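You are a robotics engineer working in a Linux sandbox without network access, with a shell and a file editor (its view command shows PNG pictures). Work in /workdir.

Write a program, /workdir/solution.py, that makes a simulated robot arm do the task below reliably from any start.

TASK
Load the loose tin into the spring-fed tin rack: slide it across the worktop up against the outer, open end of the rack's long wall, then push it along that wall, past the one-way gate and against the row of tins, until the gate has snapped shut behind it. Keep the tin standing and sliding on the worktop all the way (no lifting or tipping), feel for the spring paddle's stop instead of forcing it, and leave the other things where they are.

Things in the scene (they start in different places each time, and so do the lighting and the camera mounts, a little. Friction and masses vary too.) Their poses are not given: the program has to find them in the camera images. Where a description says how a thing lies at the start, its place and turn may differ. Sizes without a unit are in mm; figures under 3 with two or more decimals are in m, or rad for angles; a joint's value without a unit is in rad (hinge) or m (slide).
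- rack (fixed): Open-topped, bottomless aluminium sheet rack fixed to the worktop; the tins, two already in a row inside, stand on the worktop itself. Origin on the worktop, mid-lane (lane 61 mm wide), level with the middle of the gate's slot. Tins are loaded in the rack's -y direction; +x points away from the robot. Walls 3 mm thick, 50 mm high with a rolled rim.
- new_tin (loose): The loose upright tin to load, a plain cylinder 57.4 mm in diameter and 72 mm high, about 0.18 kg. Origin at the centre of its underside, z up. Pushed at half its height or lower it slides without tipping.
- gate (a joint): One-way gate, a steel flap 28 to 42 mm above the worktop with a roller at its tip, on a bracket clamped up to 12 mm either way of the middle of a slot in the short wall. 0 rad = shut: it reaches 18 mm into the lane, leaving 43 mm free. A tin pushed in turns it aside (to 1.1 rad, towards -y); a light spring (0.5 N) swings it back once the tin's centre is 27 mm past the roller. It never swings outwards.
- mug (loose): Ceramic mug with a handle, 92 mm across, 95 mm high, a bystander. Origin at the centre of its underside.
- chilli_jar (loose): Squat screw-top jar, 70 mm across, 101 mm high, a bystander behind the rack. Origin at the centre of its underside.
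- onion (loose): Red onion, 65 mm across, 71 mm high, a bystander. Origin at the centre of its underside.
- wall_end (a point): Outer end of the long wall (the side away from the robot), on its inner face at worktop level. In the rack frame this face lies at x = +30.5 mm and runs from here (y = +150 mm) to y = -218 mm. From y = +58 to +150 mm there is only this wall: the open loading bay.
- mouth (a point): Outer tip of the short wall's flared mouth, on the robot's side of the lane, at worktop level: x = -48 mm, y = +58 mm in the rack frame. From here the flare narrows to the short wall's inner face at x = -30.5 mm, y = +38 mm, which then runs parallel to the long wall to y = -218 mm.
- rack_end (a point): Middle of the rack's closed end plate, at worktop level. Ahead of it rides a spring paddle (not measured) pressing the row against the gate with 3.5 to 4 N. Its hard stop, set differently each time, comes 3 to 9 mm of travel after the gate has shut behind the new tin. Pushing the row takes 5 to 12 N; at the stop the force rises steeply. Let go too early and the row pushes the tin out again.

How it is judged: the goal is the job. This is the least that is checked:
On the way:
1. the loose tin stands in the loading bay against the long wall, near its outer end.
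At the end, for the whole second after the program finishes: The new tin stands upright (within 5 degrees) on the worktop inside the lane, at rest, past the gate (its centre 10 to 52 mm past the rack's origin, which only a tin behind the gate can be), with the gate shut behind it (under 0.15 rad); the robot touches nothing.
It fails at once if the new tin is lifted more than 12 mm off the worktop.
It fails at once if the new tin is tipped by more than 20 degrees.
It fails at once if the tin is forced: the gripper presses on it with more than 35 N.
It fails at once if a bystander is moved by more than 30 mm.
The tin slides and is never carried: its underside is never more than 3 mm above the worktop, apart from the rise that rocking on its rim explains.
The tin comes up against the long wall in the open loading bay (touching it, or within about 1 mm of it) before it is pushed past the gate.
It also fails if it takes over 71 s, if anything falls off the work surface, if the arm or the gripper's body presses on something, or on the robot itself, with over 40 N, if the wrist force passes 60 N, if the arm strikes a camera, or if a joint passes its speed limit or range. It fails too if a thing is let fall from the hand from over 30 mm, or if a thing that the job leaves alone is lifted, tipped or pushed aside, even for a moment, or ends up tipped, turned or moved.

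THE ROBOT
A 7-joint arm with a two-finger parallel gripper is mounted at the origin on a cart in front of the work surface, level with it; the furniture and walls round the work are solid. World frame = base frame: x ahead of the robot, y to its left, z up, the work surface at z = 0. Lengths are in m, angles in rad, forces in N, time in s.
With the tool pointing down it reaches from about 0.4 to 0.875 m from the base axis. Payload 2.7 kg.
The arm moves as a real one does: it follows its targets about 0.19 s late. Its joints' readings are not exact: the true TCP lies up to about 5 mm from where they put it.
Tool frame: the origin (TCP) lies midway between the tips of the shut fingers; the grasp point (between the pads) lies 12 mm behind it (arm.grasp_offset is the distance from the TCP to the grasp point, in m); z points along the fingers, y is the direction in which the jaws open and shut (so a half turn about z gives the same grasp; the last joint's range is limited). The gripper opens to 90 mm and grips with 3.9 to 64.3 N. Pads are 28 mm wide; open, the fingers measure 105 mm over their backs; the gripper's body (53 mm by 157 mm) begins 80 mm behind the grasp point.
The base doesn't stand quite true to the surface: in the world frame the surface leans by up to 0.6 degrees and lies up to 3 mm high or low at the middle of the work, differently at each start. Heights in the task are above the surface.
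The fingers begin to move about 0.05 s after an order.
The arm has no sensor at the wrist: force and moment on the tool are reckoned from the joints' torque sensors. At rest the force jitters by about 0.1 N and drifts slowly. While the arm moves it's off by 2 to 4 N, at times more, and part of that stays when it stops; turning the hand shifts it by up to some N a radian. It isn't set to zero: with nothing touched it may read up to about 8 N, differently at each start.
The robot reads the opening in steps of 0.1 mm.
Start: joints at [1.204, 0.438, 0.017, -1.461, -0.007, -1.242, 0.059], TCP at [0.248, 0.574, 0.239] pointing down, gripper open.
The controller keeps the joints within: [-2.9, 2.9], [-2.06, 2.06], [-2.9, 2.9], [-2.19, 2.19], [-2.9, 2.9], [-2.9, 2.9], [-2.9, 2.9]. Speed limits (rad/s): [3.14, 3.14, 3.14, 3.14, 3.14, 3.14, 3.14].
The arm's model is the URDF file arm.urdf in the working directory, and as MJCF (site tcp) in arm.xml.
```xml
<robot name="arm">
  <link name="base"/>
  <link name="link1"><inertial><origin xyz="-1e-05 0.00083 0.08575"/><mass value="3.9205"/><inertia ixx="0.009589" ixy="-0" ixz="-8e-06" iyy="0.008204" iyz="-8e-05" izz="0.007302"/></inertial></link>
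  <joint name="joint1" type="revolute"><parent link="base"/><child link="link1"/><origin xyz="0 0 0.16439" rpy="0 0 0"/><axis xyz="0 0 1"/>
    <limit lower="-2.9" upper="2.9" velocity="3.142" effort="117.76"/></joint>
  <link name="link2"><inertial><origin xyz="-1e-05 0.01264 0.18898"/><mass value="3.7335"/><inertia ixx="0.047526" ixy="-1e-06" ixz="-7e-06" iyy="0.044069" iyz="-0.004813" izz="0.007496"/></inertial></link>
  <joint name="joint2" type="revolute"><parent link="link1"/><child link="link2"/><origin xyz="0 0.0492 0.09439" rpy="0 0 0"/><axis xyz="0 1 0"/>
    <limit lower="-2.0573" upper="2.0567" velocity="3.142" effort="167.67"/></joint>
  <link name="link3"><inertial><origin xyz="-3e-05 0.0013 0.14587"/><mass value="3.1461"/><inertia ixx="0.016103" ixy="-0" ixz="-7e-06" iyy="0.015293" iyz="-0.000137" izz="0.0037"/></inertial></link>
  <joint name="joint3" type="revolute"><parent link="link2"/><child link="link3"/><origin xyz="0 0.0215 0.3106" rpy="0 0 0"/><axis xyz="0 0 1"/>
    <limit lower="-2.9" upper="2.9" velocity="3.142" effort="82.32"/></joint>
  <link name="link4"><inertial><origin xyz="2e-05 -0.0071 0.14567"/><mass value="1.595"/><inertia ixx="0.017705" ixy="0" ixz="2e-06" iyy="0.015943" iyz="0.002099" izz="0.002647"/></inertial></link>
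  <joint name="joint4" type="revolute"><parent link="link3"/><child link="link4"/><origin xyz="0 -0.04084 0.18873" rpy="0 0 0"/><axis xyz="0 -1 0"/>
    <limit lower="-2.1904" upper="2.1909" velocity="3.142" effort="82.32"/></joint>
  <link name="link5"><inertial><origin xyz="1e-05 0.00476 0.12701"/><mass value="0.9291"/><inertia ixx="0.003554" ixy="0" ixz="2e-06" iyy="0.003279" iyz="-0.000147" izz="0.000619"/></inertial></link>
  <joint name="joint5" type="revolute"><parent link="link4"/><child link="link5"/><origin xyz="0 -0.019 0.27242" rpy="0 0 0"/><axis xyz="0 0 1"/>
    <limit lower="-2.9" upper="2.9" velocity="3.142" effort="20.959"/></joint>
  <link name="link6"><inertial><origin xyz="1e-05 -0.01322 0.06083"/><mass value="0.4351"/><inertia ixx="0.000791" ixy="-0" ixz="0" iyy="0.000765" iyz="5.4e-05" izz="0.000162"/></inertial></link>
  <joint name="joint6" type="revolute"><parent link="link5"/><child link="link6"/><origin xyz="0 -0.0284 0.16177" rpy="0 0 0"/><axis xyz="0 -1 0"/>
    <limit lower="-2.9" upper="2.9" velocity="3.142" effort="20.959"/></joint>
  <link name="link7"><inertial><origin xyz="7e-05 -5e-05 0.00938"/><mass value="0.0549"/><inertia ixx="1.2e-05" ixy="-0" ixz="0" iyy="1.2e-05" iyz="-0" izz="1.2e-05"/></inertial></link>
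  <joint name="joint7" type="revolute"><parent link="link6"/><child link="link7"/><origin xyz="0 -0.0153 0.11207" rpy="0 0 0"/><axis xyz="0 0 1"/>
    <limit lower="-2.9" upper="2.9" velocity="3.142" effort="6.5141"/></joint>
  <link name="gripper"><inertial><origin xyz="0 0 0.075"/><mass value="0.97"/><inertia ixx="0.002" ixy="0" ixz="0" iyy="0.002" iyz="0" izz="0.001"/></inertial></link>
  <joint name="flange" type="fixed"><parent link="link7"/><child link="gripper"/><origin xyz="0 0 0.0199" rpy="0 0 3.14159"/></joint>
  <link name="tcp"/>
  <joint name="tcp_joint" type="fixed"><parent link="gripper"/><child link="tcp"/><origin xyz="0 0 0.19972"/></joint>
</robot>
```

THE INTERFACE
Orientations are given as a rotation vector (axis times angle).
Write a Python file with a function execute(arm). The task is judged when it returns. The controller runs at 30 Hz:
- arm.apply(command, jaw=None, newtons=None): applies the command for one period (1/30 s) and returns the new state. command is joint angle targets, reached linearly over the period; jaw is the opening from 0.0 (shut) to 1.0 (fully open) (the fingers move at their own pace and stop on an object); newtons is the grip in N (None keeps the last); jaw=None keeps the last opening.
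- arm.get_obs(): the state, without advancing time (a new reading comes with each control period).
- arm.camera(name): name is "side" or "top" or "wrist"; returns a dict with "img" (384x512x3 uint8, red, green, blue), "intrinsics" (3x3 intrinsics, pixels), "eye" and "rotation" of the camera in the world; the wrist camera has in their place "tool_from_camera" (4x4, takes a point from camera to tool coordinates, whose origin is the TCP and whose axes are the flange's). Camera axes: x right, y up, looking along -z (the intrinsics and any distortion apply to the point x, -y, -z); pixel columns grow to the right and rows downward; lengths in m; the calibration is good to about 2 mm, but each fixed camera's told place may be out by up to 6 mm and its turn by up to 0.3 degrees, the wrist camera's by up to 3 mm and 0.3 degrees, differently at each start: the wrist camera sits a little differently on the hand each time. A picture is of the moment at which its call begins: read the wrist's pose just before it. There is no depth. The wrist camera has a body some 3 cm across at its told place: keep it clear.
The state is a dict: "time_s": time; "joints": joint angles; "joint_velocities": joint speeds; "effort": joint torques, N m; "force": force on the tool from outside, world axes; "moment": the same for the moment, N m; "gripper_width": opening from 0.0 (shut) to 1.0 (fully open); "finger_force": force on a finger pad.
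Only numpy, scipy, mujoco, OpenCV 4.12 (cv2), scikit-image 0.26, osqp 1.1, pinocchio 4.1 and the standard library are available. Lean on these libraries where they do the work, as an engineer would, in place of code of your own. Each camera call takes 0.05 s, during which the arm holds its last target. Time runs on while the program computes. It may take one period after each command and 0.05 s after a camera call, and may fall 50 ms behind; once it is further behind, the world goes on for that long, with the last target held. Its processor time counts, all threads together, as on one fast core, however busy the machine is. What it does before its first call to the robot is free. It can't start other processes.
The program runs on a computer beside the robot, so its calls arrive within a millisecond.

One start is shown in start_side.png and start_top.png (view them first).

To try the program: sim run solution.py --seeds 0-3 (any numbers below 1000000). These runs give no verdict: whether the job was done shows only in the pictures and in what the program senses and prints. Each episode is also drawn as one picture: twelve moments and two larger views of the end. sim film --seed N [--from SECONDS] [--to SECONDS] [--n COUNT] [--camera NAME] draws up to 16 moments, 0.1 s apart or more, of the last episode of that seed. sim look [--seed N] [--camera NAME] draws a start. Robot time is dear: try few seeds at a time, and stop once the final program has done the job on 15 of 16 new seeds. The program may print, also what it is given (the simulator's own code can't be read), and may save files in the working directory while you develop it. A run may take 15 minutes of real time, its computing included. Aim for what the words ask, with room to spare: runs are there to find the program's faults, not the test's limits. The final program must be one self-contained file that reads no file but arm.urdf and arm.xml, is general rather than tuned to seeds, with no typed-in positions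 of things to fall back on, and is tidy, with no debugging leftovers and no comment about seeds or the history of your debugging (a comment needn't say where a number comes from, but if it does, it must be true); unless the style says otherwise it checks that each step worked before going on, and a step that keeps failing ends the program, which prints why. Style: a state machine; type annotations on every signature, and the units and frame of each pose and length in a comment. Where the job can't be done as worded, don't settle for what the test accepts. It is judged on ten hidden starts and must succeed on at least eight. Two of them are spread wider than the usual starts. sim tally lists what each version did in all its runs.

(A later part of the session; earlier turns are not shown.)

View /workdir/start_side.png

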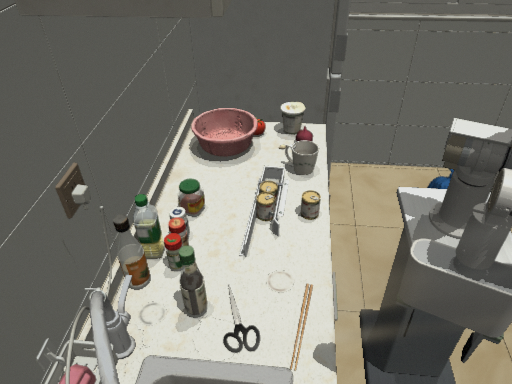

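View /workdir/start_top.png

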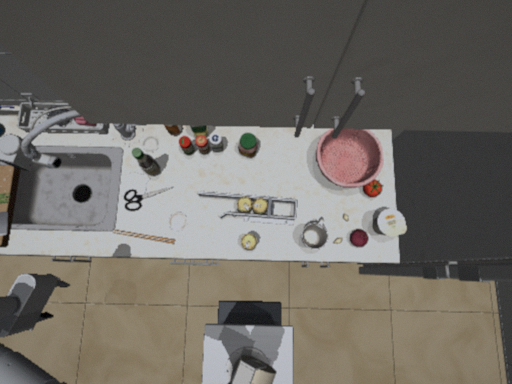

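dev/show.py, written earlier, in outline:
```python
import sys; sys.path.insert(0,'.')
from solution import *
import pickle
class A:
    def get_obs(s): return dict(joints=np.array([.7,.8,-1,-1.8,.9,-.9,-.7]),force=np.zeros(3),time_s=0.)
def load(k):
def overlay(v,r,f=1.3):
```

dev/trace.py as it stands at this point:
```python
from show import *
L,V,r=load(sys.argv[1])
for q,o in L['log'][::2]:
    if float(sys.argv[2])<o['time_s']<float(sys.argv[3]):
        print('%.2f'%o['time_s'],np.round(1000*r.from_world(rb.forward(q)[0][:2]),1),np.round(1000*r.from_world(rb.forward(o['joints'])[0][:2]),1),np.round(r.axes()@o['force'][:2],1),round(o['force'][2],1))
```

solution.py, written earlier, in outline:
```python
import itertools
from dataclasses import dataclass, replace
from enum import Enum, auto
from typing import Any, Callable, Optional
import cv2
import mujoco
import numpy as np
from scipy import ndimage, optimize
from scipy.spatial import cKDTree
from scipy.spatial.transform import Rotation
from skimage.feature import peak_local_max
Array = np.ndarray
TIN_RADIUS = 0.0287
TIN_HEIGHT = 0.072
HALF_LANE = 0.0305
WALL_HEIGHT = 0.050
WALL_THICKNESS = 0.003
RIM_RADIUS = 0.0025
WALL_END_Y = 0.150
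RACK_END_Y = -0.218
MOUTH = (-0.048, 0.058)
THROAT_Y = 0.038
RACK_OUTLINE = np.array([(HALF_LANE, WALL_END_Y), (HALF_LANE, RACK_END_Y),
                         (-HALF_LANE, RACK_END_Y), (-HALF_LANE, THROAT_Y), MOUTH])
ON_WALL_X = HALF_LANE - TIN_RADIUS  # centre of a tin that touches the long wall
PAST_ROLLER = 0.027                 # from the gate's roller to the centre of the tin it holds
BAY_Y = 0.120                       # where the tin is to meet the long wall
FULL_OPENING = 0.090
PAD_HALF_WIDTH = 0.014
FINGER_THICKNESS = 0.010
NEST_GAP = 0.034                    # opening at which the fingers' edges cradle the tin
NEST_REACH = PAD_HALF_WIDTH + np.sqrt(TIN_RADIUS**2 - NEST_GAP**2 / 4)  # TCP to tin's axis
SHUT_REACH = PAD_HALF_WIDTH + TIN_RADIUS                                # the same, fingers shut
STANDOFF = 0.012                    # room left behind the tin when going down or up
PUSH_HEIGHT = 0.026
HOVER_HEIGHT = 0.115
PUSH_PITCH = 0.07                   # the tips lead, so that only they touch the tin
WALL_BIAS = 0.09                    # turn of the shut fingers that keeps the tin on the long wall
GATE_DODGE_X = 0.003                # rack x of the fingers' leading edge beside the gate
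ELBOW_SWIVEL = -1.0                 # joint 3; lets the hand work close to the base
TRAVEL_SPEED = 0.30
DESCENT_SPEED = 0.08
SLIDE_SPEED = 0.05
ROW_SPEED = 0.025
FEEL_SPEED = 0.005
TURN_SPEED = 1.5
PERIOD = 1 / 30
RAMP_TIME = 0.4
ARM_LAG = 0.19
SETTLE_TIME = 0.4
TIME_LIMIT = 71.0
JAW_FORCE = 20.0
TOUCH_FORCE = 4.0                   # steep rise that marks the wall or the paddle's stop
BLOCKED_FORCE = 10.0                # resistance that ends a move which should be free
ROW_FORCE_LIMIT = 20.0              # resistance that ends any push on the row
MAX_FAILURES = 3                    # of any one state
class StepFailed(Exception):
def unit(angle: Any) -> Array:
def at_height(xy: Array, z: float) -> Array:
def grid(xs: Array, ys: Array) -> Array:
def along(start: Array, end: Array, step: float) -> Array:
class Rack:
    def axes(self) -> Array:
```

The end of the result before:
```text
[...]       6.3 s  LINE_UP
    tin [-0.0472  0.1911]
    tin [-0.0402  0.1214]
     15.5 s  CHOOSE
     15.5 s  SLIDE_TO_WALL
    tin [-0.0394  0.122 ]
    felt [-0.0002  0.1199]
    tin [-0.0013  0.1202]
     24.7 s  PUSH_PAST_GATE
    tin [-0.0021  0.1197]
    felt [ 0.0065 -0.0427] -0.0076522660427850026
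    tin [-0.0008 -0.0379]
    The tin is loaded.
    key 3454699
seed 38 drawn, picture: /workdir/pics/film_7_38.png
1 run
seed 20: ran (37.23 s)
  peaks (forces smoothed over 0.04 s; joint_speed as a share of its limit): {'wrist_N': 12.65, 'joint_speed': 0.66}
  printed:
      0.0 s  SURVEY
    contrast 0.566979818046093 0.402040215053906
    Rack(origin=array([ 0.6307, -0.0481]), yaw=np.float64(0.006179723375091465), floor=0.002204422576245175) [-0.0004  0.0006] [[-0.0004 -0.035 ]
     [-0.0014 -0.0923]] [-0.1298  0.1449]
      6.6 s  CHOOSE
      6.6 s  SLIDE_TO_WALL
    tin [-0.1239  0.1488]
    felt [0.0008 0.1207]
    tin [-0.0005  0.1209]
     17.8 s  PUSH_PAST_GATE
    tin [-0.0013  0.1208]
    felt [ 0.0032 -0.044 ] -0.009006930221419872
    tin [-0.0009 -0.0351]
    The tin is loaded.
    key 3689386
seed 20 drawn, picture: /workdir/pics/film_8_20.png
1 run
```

```bash
cd /workdir; python3 dev/show.py 3696110 3625443 3454699 3689386; cat > dev/s2.py <<'E'
from show import *
rows=[]
for k in sys.argv[1:]:
    L,V,r=load(k); rows.append(np.hstack([overlay(V[i].shifted(L['ce']),r) for i in (1,-3)]+[cv2.resize(V[-1].img[70:262,130:386],(666,499),interpolation=cv2.INTER_CUBIC)])[:400])
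cv2.imwrite('m.png',np.vstack(rows)[...,::-1])
E
python3 dev/s2.py 3696110 3625443 3454699 3689386
```

View /workdir/m.png

View /workdir/m2.png

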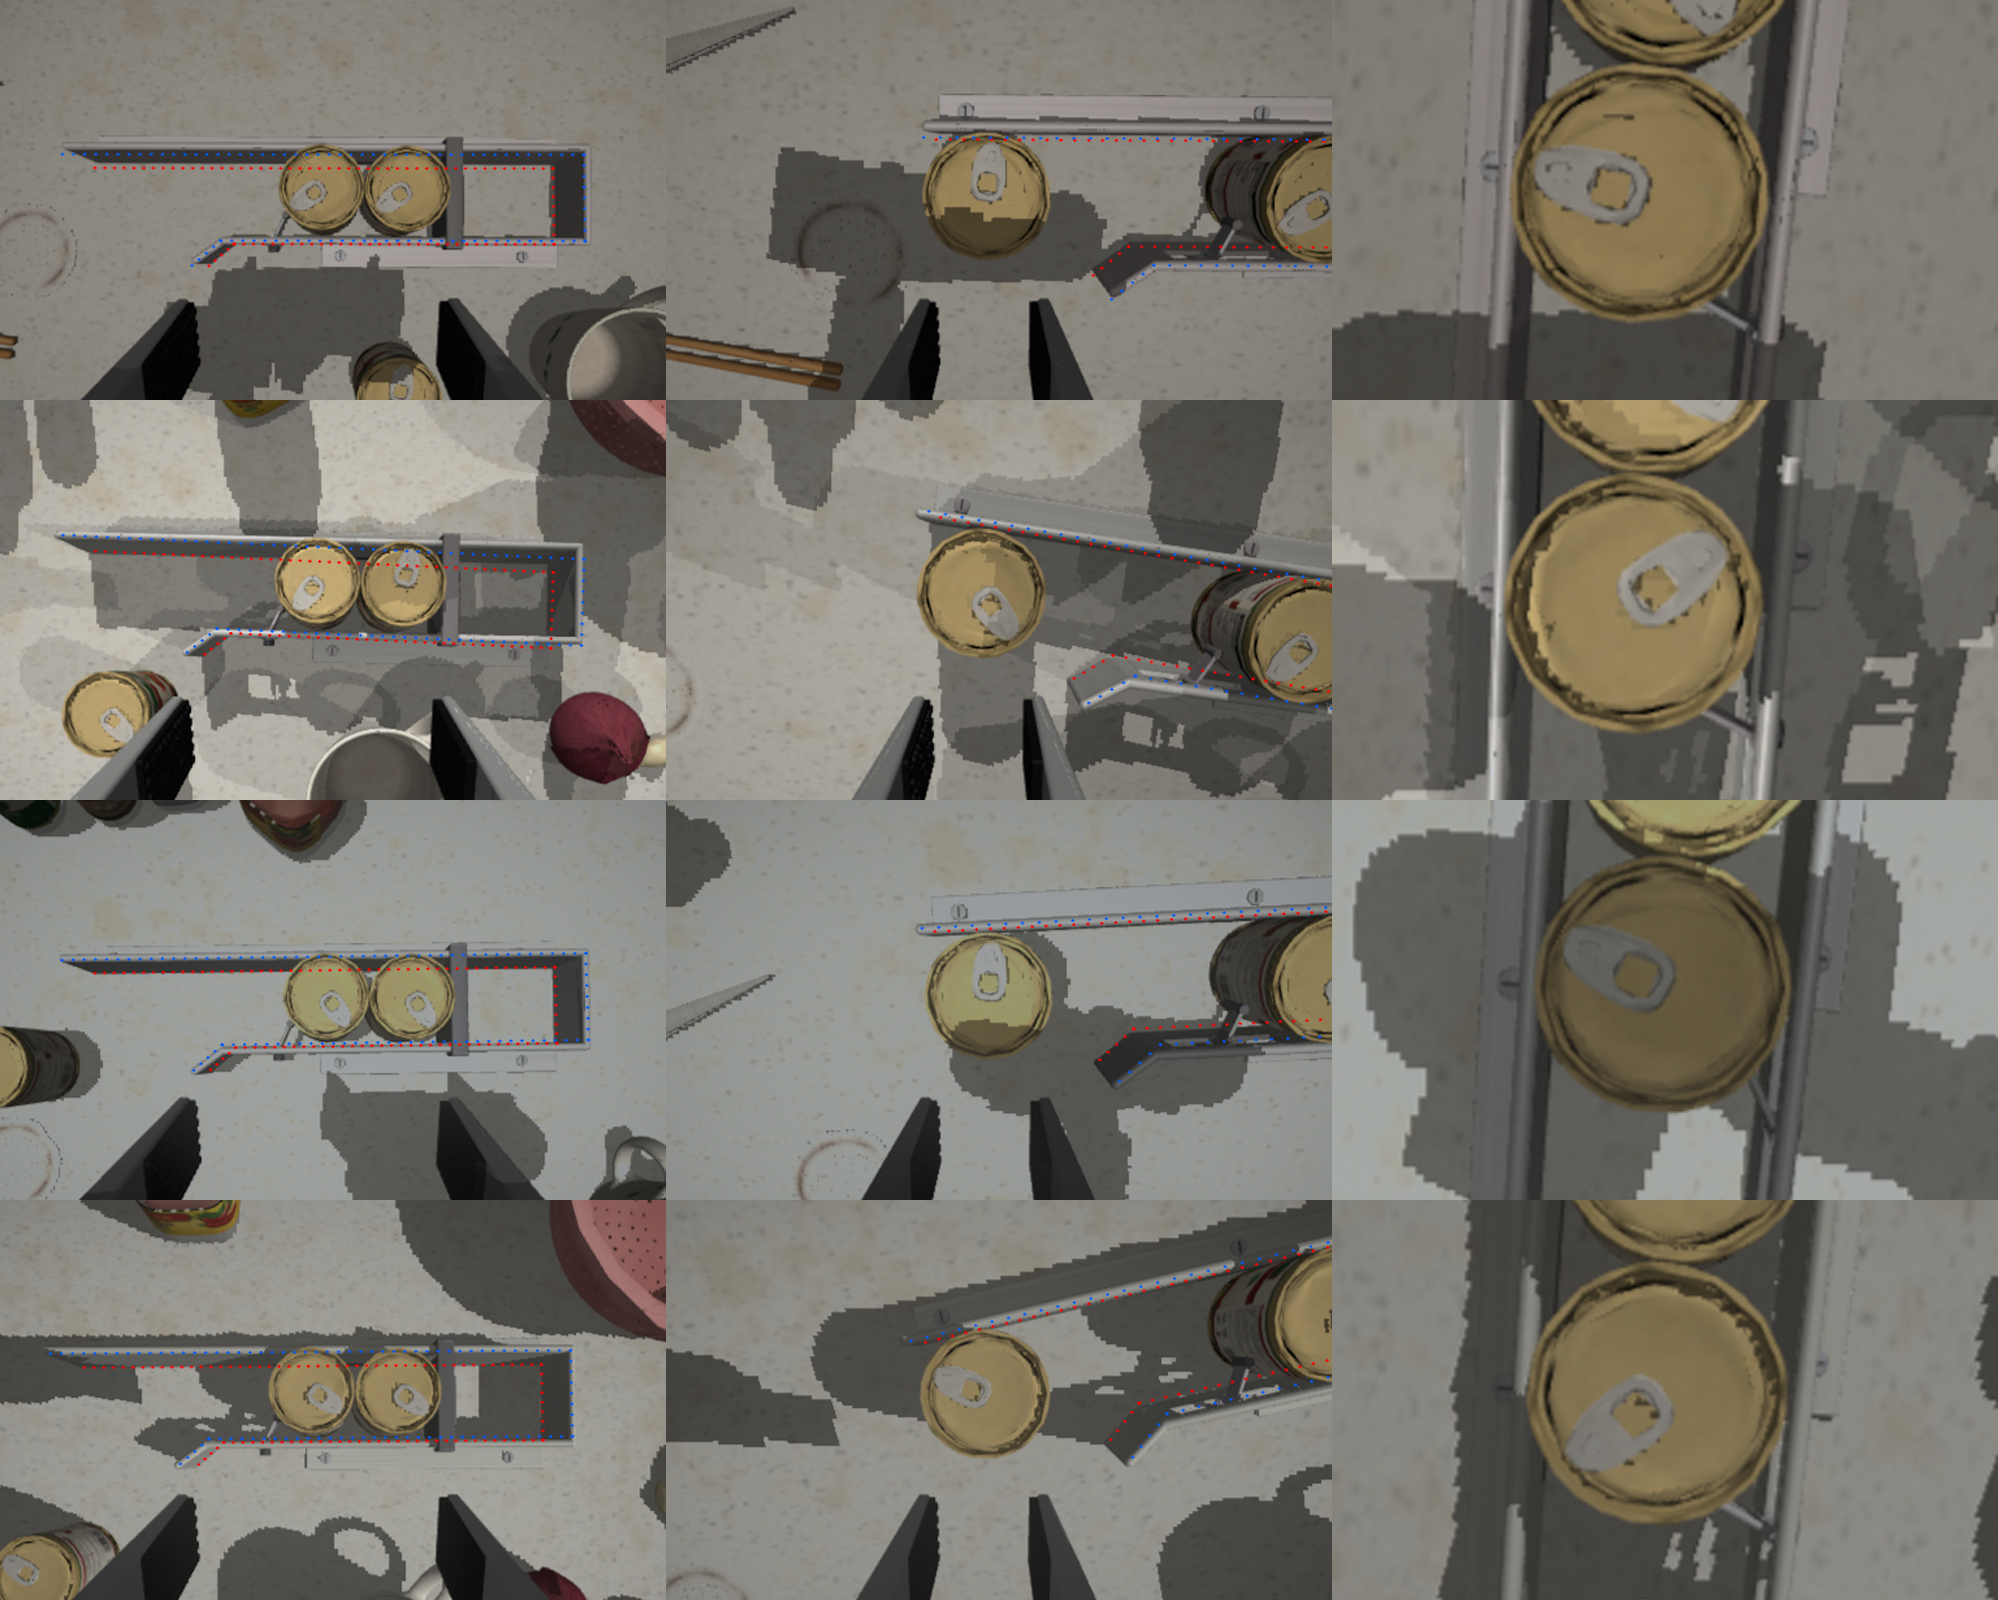

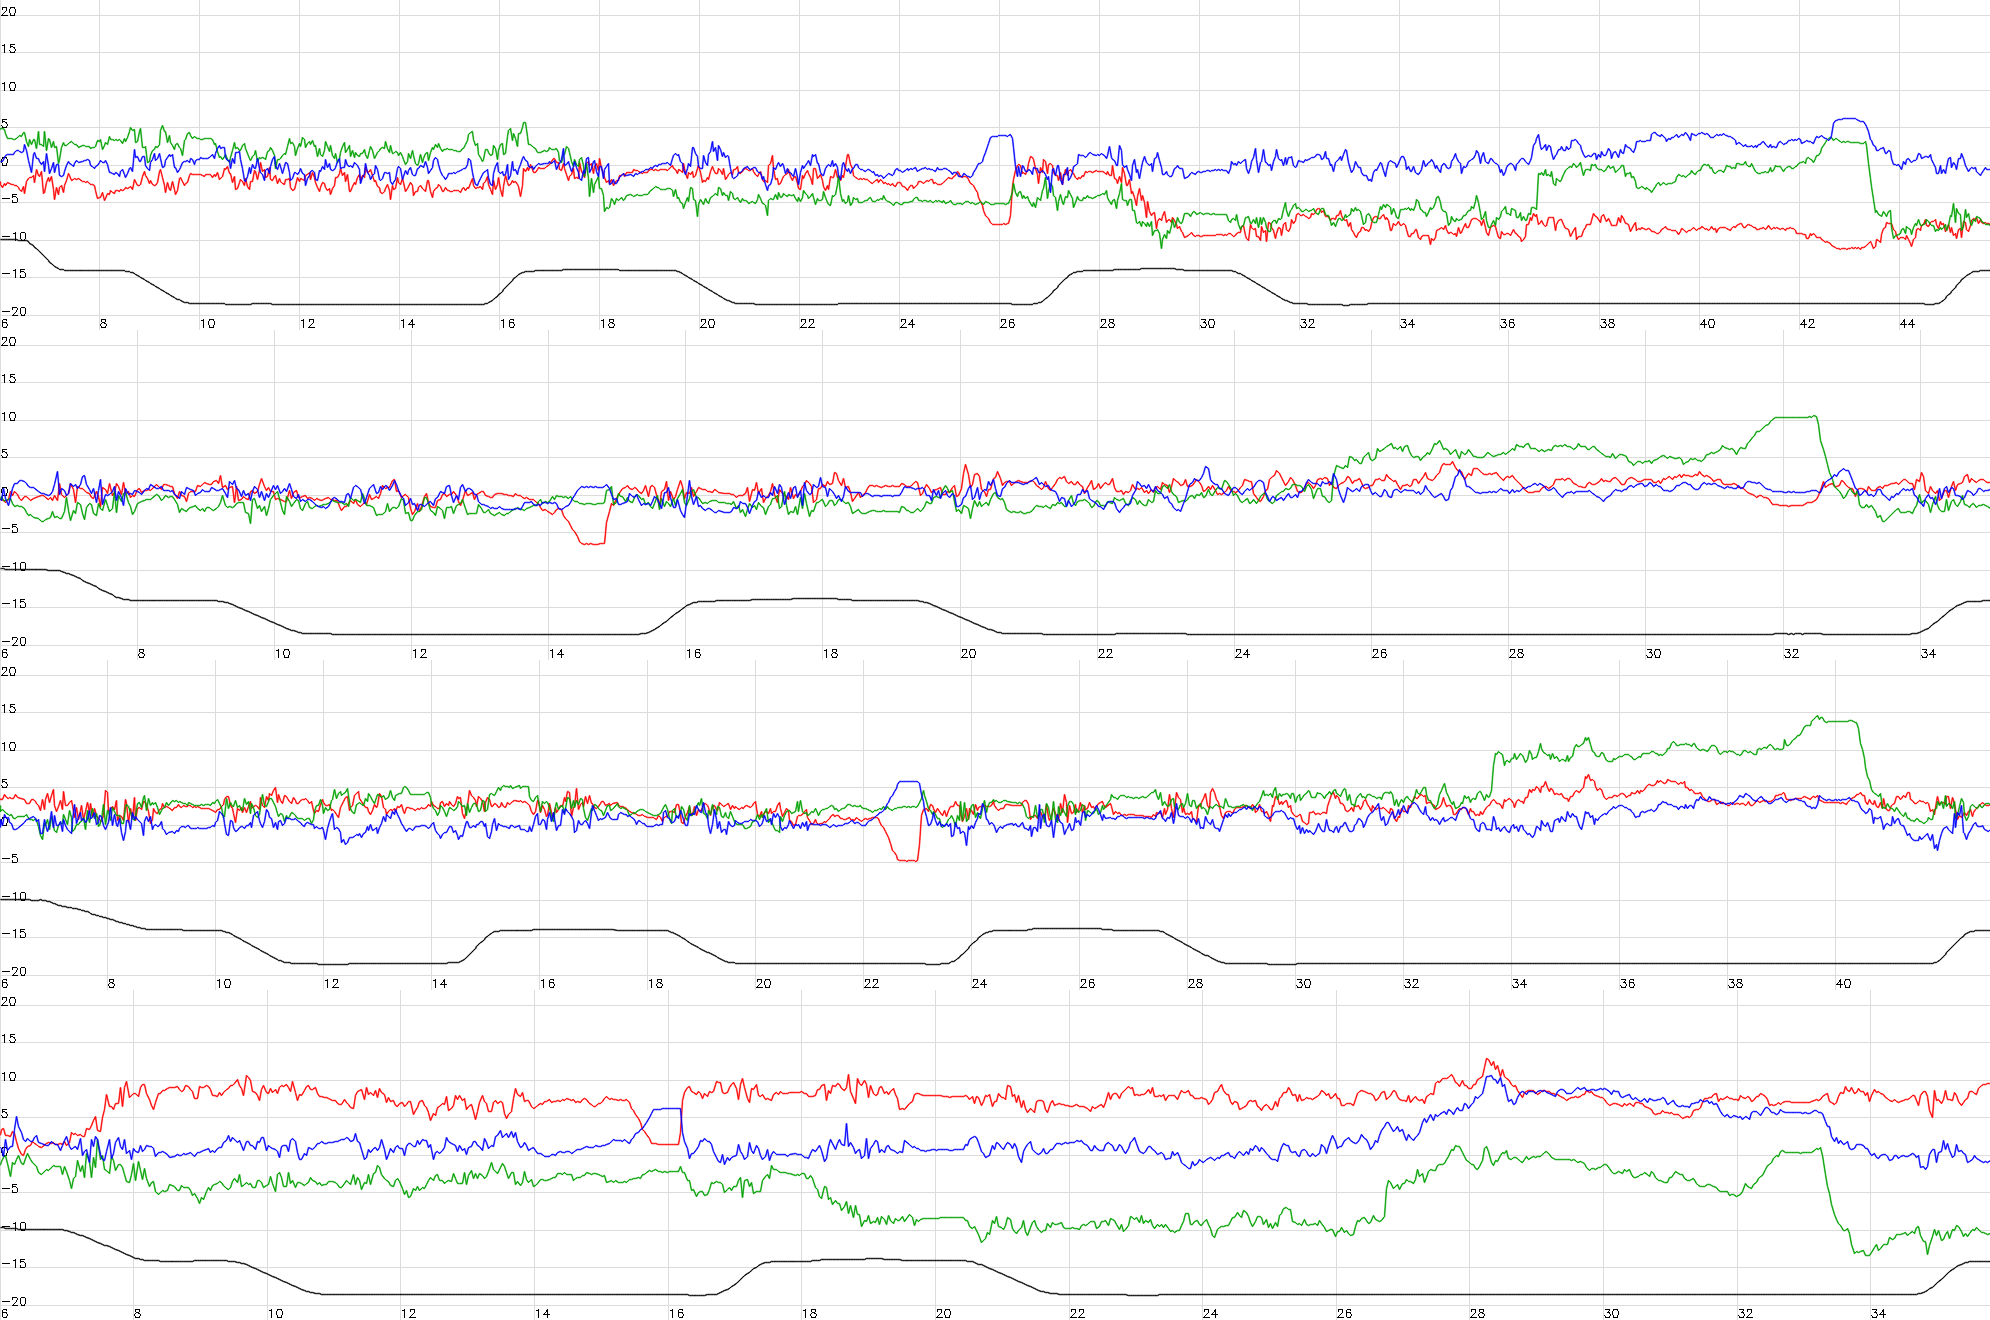

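```bash
cd /workdir; python3 dev/trace.py 3454699 37.5 41.8; sim film --seed 38 --from 37.5 --to 43.5 --n 16 --camera wrist
```

```bash
cd /workdir; cat > dev/s3.py <<'E'
from show import *
rows=[]
for k in sys.argv[1:]:
    L,V,r=load(k); T=[]
    for i,z in ((0,.05),(1,.05),(2,.05),(-3,.05),(-3,.042),(-1,.042)):
        v=V[i].shifted(L['ce']); G=grid(np.arange(.055,-.055,-.00033),np.arange(.07,-.04,-.00033))
        im=cv2.remap(v.img,v.project(at_height(r.to_world(G),r.floor+z)).astype('f4'),None,cv2.INTER_CUBIC); im=cv2.convertScaleAbs(im,alpha=1.5)
        for x in np.arange(-.05,.051,.01):
            for y in np.arange(-.03,.07,.01): cv2.circle(im,(round((.07-y)/.00033),round((.055-x)/.00033)),1,(255,0,0) if abs(x*y)>1e-7 else (0,0,255),-1)
        T.append(im)
    rows.append(np.hstack(T))
cv2.imwrite('m.png',np.vstack(rows)[...,::-1])
E
python3 dev/s3.py 3811988 3696110 3625443 3454699 3689386
```

View /workdir/m.png

```text
37.53 [1.7 4.3] [2.  7.9] [ 3.8 10.1] 3.3
37.60 [1.7 4. ] [2.  7.5] [3.4 9.9] 3.2
37.67 [1.7 3.7] [2.  7.2] [ 3.2 10.1] 3.8
37.73 [1.7 3.3] [2.  6.8] [ 3.4 10.5] 3.4
37.80 [1.7 3. ] [2.  6.5] [ 2.8 10.3] 3.3
37.87 [1.7 2.7] [2.  6.2] [3.1 9.4] 2.8
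37.93 [1.7 2.3] [2.  5.8] [2.9 9.7] 3.0
38.00 [1.7 2. ] [2.  5.5] [2.6 9.7] 2.8
38.07 [1.7 1.7] [2.  5.2] [2.8 9.8] 3.0
38.13 [1.7 1.3] [2.  4.8] [2.8 9.7] 3.2
38.20 [1.7 1. ] [2.  4.5] [2.9 9.5] 3.7
38.27 [1.7 0.7] [2.  4.2] [2.9 9.4] 3.8
38.33 [1.7 0.3] [2.  3.8] [2.6 9.9] 4.2
38.40 [1.7 0. ] [2.  3.5] [3.1 9.6] 3.9
38.47 [ 1.7 -0.3] [2.  3.1] [2.7 9.6] 3.4
38.53 [ 1.7 -0.6] [2.  2.8] [3.3 9.4] 3.1
38.60 [ 1.7 -1. ] [2.  2.5] [ 3.  10.2] 3.7
38.67 [ 1.7 -1.3] [2.  2.1] [ 3.3 10.3] 3.4
38.73 [ 1.7 -1.6] [2.  1.8] [ 3.1 10.2] 3.3
38.80 [ 1.7 -2. ] [2.  1.4] [ 3.2 10.8] 2.9
38.87 [ 1.7 -2.3] [2.  1.1] [ 3.5 10. ] 3.3
38.93 [ 1.7 -2.6] [2.1 0.8] [ 4.  10.2] 3.4
39.00 [ 1.7 -3. ] [2.1 0.4] [ 4.1 10. ] 3.6
39.07 [ 1.7 -3.3] [2.1 0.2] [ 4.3 11.4] 3.1
39.13 [ 1.7 -3.6] [2.1 0.2] [ 3.4 10.6] 3.3
39.20 [ 1.7 -4. ] [2.2 0.1] [ 3.4 11.3] 3.4
39.27 [ 1.7 -4.3] [2.2 0.1] [ 3.6 11.5] 3.6
39.33 [ 1.7 -4.6] [2.3 0. ] [ 3.5 11.9] 3.3
39.40 [ 1.7 -5. ] [2.4 0. ] [ 3.6 12.6] 3.2
39.47 [ 1.7 -5.3] [ 2.5 -0. ] [ 3.7 13.3] 2.6
39.53 [ 1.7 -5.6] [ 2.5 -0.1] [ 3.5 13.3] 2.4
39.60 [ 1.7 -6. ] [ 2.6 -0.1] [ 3.7 14.1] 2.3
39.67 [ 1.7 -6.3] [ 2.7 -0.1] [ 3.9 14.5] 2.7
39.73 [ 1.7 -5.6] [ 2.7 -0.1] [ 3.2 14.3] 3.8
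39.80 [ 1.7 -5.3] [ 2.7 -0.1] [ 3.1 13.8] 3.4
39.87 [ 1.7 -5.2] [ 2.7 -0.1] [ 2.9 13.8] 3.4
39.93 [ 1.7 -4.9] [ 2.7 -0.1] [ 3.  13.8] 3.3
40.00 [ 1.7 -4.4] [ 2.7 -0.1] [ 3.  13.8] 3.4
40.07 [ 1.6 -3.6] [ 2.7 -0.1] [ 3.  13.8] 3.4
40.13 [ 1.5 -2.6] [ 2.7 -0.1] [ 2.9 13.8] 3.4
40.20 [ 1.4 -1.6] [ 2.7 -0.1] [ 2.8 13.8] 3.4
40.27 [ 1.3 -0.7] [ 2.7 -0.1] [ 3.3 14. ] 3.7
40.33 [1.2 0.3] [ 2.7 -0.1] [ 3.7 13.9] 3.3
40.40 [1.1 1.3] [ 2.7 -0.1] [ 4.  13.6] 3.1
40.47 [1.1 2.2] [ 2.7 -0. ] [ 4.3 10.8] 2.3
40.53 [1.  3.2] [2.6 0.2] [4.  8.8] 1.8
40.60 [0.9 4.2] [2.7 0.3] [2.8 6.4] 1.7
40.67 [0.8 5.2] [2.4 0.7] [2.9 4.8] 1.9
40.73 [0.7 6.1] [1.8 1.5] [3.3 4.2] 1.0
40.80 [0.6 7.1] [1.5 3. ] [2.3 3.9] 0.9
40.87 [0.5 8.1] [1.1 4.5] [2.1 2.1] 0.2
40.93 [0.4 9. ] [0.8 5.7] [2.3 2.2] 0.0
41.00 [ 0.4 10. ] [0.6 7.2] [1.9 2.4] -0.0
41.07 [ 0.3 11. ] [0.5 8.5] [2.7 2.2] 1.2
41.13 [ 0.2 12. ] [0.3 9.7] [3.7 2.3] 0.8
41.20 [ 0.1 12.9] [ 0.2 10.8] [3.5 1.5] 0.1
41.27 [ 0.  13.7] [ 0.  11.9] [4.  1.2] -0.1
41.33 [-0.  14.3] [-0.1 12.8] [4.3 0.9] -1.3
41.40 [-0.  14.6] [-0.4 13.7] [3.4 0.6] -1.5
41.47 [-0.1 14.6] [-0.8 14.5] [2.8 0.5] -2.1
41.53 [-0.1 14.6] [-1.  14.8] [3.2 0.7] -2.1
41.60 [-0.1 14.6] [-1.1 14.4] [3.1 0.5] -2.0
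41.67 [-0.1 14.6] [-1.3 14.1] [2.9 0.3] -1.4
41.73 [-0.1 14.6] [-1.5 13.7] [2.8 0.9] -1.5
picture: /workdir/pics/part_0_38.png
```

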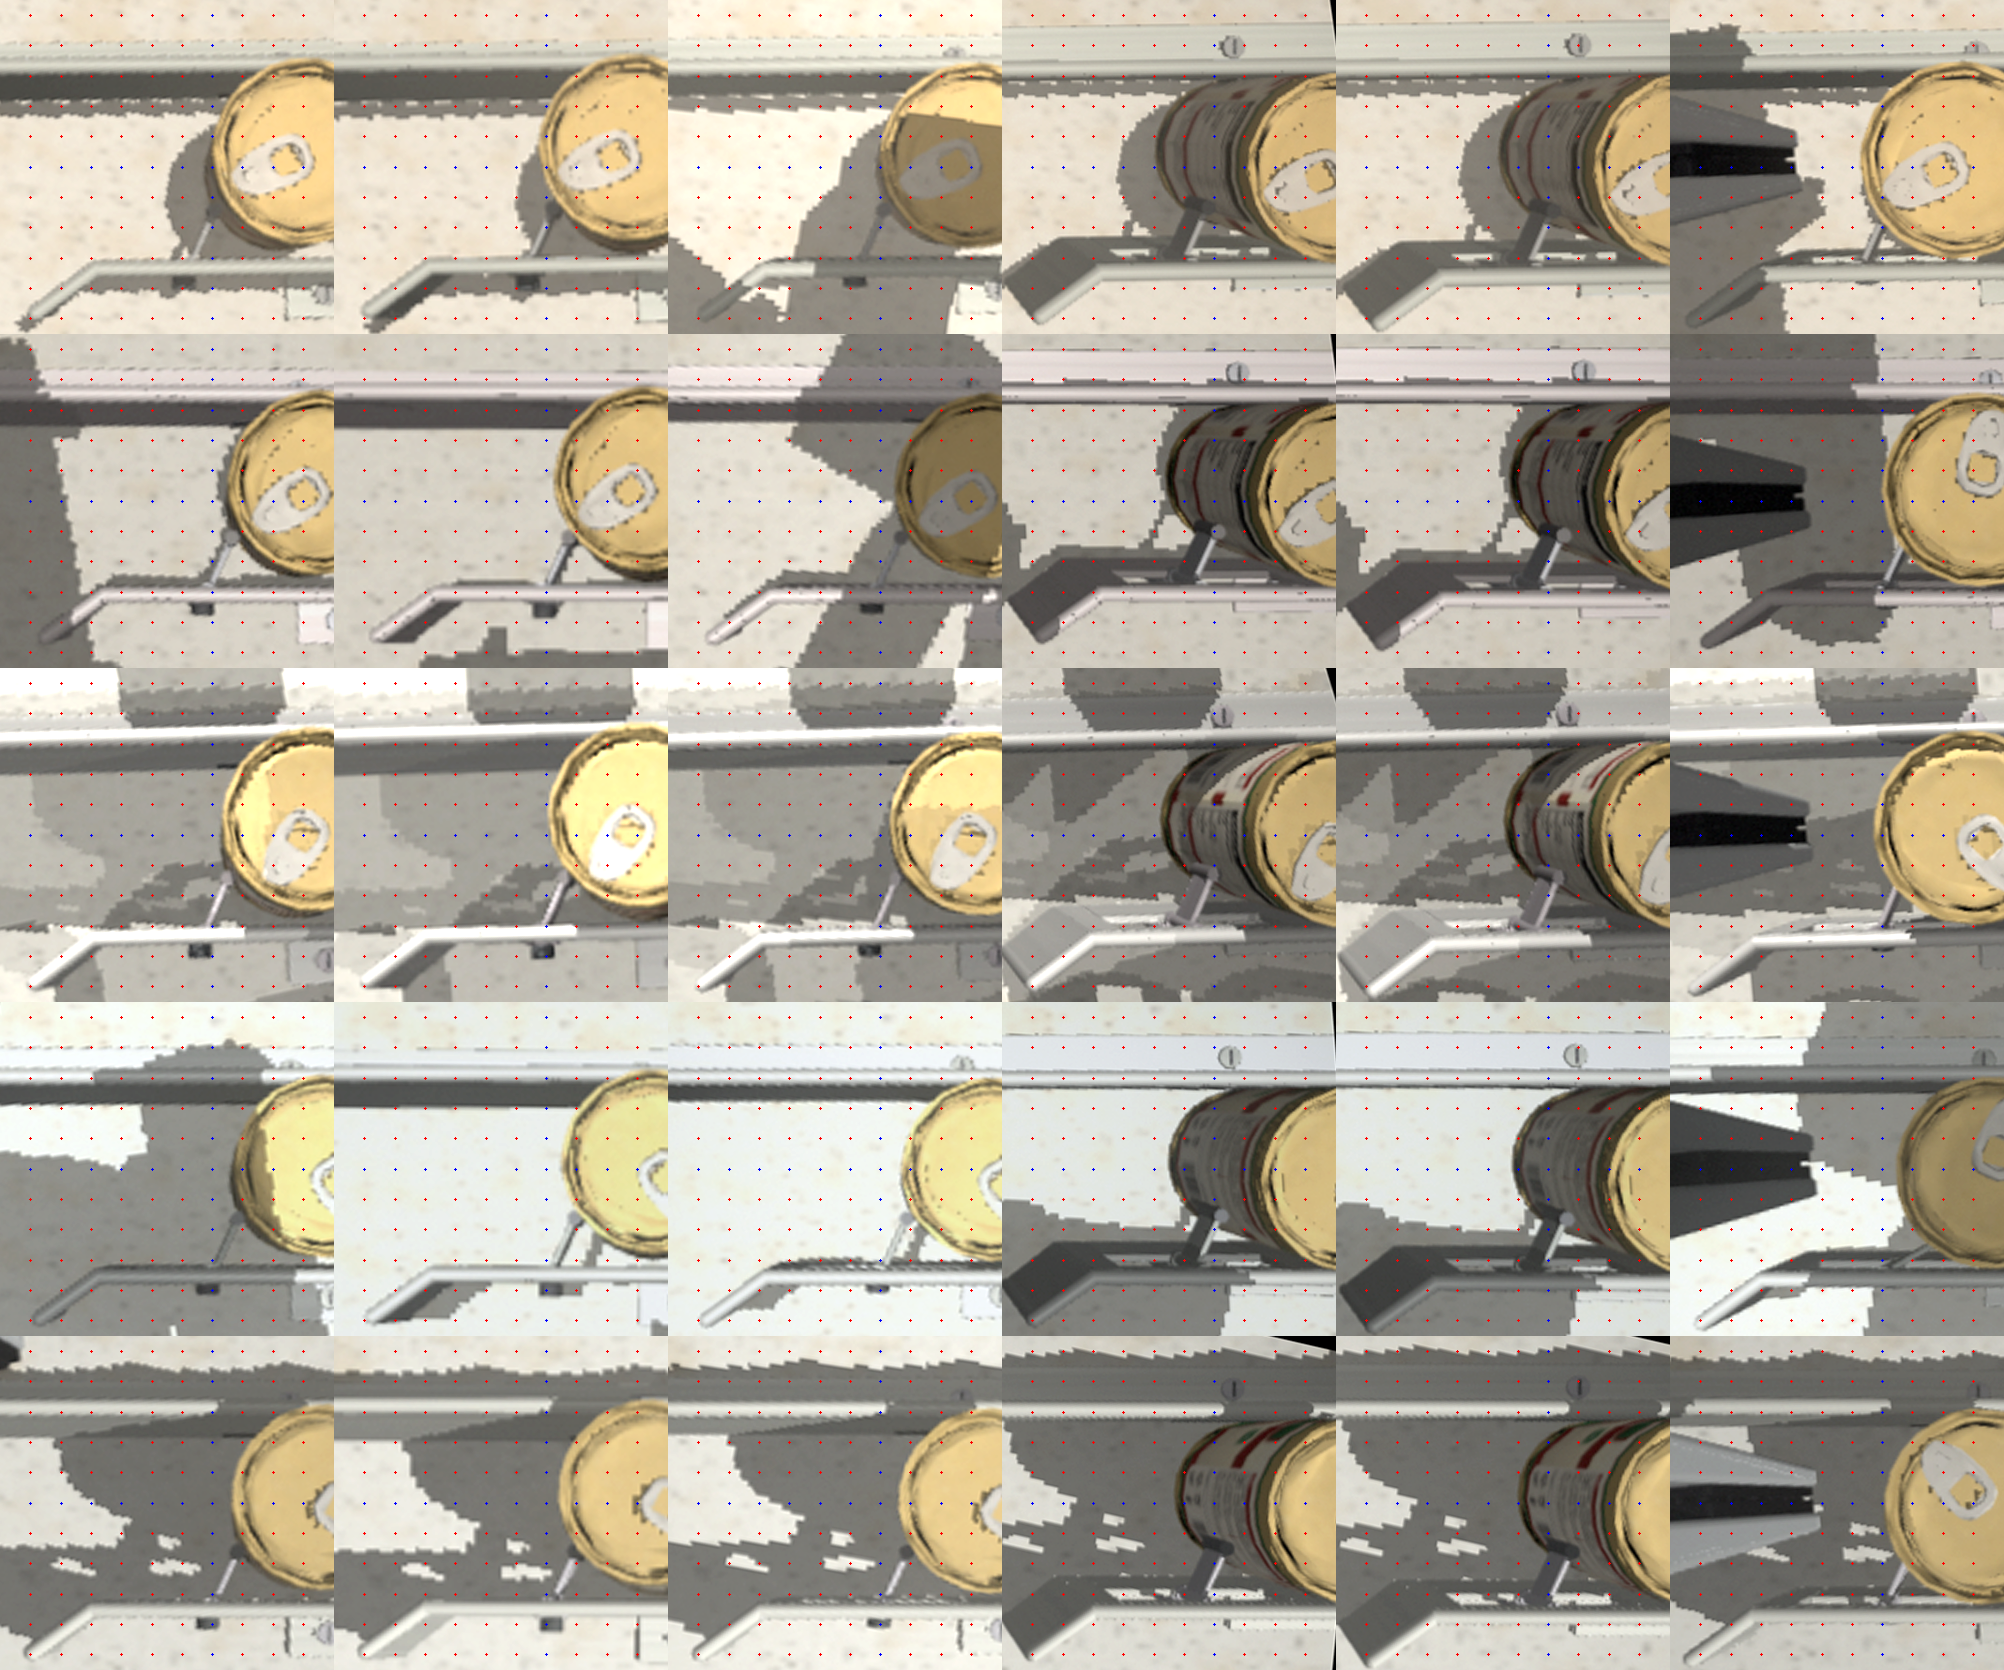

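View /workdir/pics/part_0_38.png

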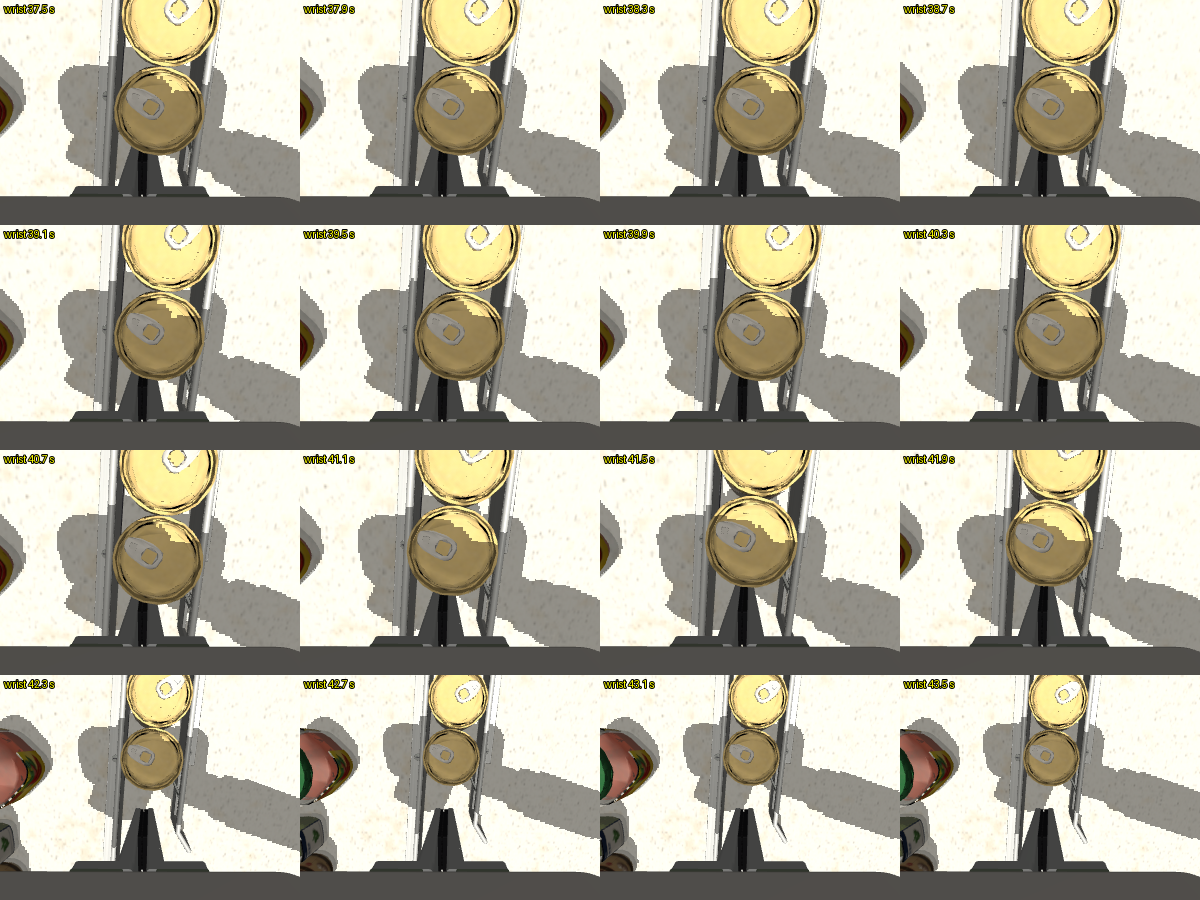

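```bash
cd /workdir; cat > dev/s4.py <<'E'
from show import *
import solution as S
for off,rad,h in ((.0015,.0025,.05),(.0025,.0025,.05),(.0025,.0022,.05),(.003,.0025,.05),(.0025,.0025,.048),(.0022,.0022,.05)):
  S.WALL_THICKNESS=2*off;S.RIM_RADIUS=rad;S.WALL_HEIGHT=h; print(off,rad,h)
  for k in sys.argv[1:]:
    L,V,r=load(k); c=L['cams'][0][2]; row,_=find_tins(View(c['img'],c['intrinsics'],c['eye'],Rotation.from_rotvec(c['rotation']).as_matrix()))
    row,fl,ce=triangulate_row(V[:3],row); V=[v.shifted(ce) for v in V]
    S.print=lambda *a:print('   %.3f %.3f'%a[1:],end=' ')
    r=fit_rack(V[:3],rack_from_row(row,fl))
    print(np.round(1000*r.from_world(row).ravel(),1),[round(1000*r.from_world(fit_lid(V[i],r.to_world(BAY),fl+.072,.03)[0])[0].item(),1) for i in (-3,-2)])
E
python3 dev/s4.py 3811988 3696110 3625443 3454699 3689386
```

```text
0.0015 0.0025 0.05
   0.539 0.425 [  2.5 -28.    2.4 -85.6] [-0.2, -0.3]
   0.583 0.422 [  3.5 -33.1   2.5 -89.8] [4.5, 3.7]
   0.563 0.435 [  2.3 -31.5   3.  -88.1] [-1.6, -2.3]
   0.590 0.371 [ -0.9 -35.   -1.7 -91.6] [-1.3, -2.1]
   0.567 0.402 [ -0.4 -35.   -1.4 -92.3] [-0.6, -1.3]
0.0025 0.0025 0.05
   0.566 0.430 [  1.3 -29.    0.8 -86.6] [-0.3, -0.4]
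   0.630 0.436 [  2.1 -32.    1.3 -88.7] [2.6, 1.8]
   0.593 0.514 [  0.3 -36.   -0.6 -92.6] [0.6, -0.1]
   0.612 0.434 [  0.1 -37.   -0.7 -93.6] [-0.3, -1.2]
   0.552 0.396 [  1.7 -38.    1.  -95.3] [0.9, 0.1]
0.0025 0.0022 0.05
   0.565 0.419 [  1.6 -28.    1.4 -85.6] [-0.5, -0.7]
   0.620 0.457 [  2.1 -34.    1.3 -90.7] [2.6, 1.8]
   0.605 0.530 [  0.6 -36.   -0.4 -92.6] [0.8, 0.1]
   0.611 0.398 [  2.3 -37.5   1.3 -94.1] [2.3, 1.5]
   0.553 0.456 [  1.7 -38.    1.  -95.3] [0.9, 0.1]
0.003 0.0025 0.05
   0.587 0.419 [  0.8 -30.   -0.1 -87.6] [0.4, 0.2]
   0.618 0.435 [  1.2 -32.5   0.5 -89.2] [1.2, 0.5]
   0.590 0.504 [  1.6 -37.    0.9 -93.6] [1.5, 0.8]
   0.625 0.412 [  1.6 -38.    0.8 -94.6] [1.2, 0.4]
   0.598 0.396 [  1.9 -39.5   1.1 -96.8] [1.3, 0.6]
0.0025 0.0025 0.048
   0.557 0.401 [  1.2 -28.5   0.6 -86.1] [-0.1, -0.2]
   0.612 0.449 [  1.9 -33.5   1.  -90.2] [2.4, 1.6]
   0.587 0.522 [  0.4 -35.   -0.3 -91.6] [0.2, -0.5]
   0.611 0.435 [  0.1 -37.   -0.7 -93.6] [-0.3, -1.2]
   0.532 0.405 [  1.7 -38.    1.  -95.3] [0.9, 0.1]
0.0022 0.0022 0.05
   0.557 0.417 [  1.8 -28.    1.5 -85.6] [-0.1, -0.3]
   0.599 0.463 [  2.  -33.    1.4 -89.7] [1.8, 1.0]
   0.596 0.535 [  0.7 -36.   -0.4 -92.6] [1.5, 0.8]
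   0.594 0.398 [  2.6 -37.    1.8 -93.6] [2.2, 1.3]
   0.531 0.438 [ -0.2 -36.   -1.1 -93.3] [-0.3, -1.0]
```

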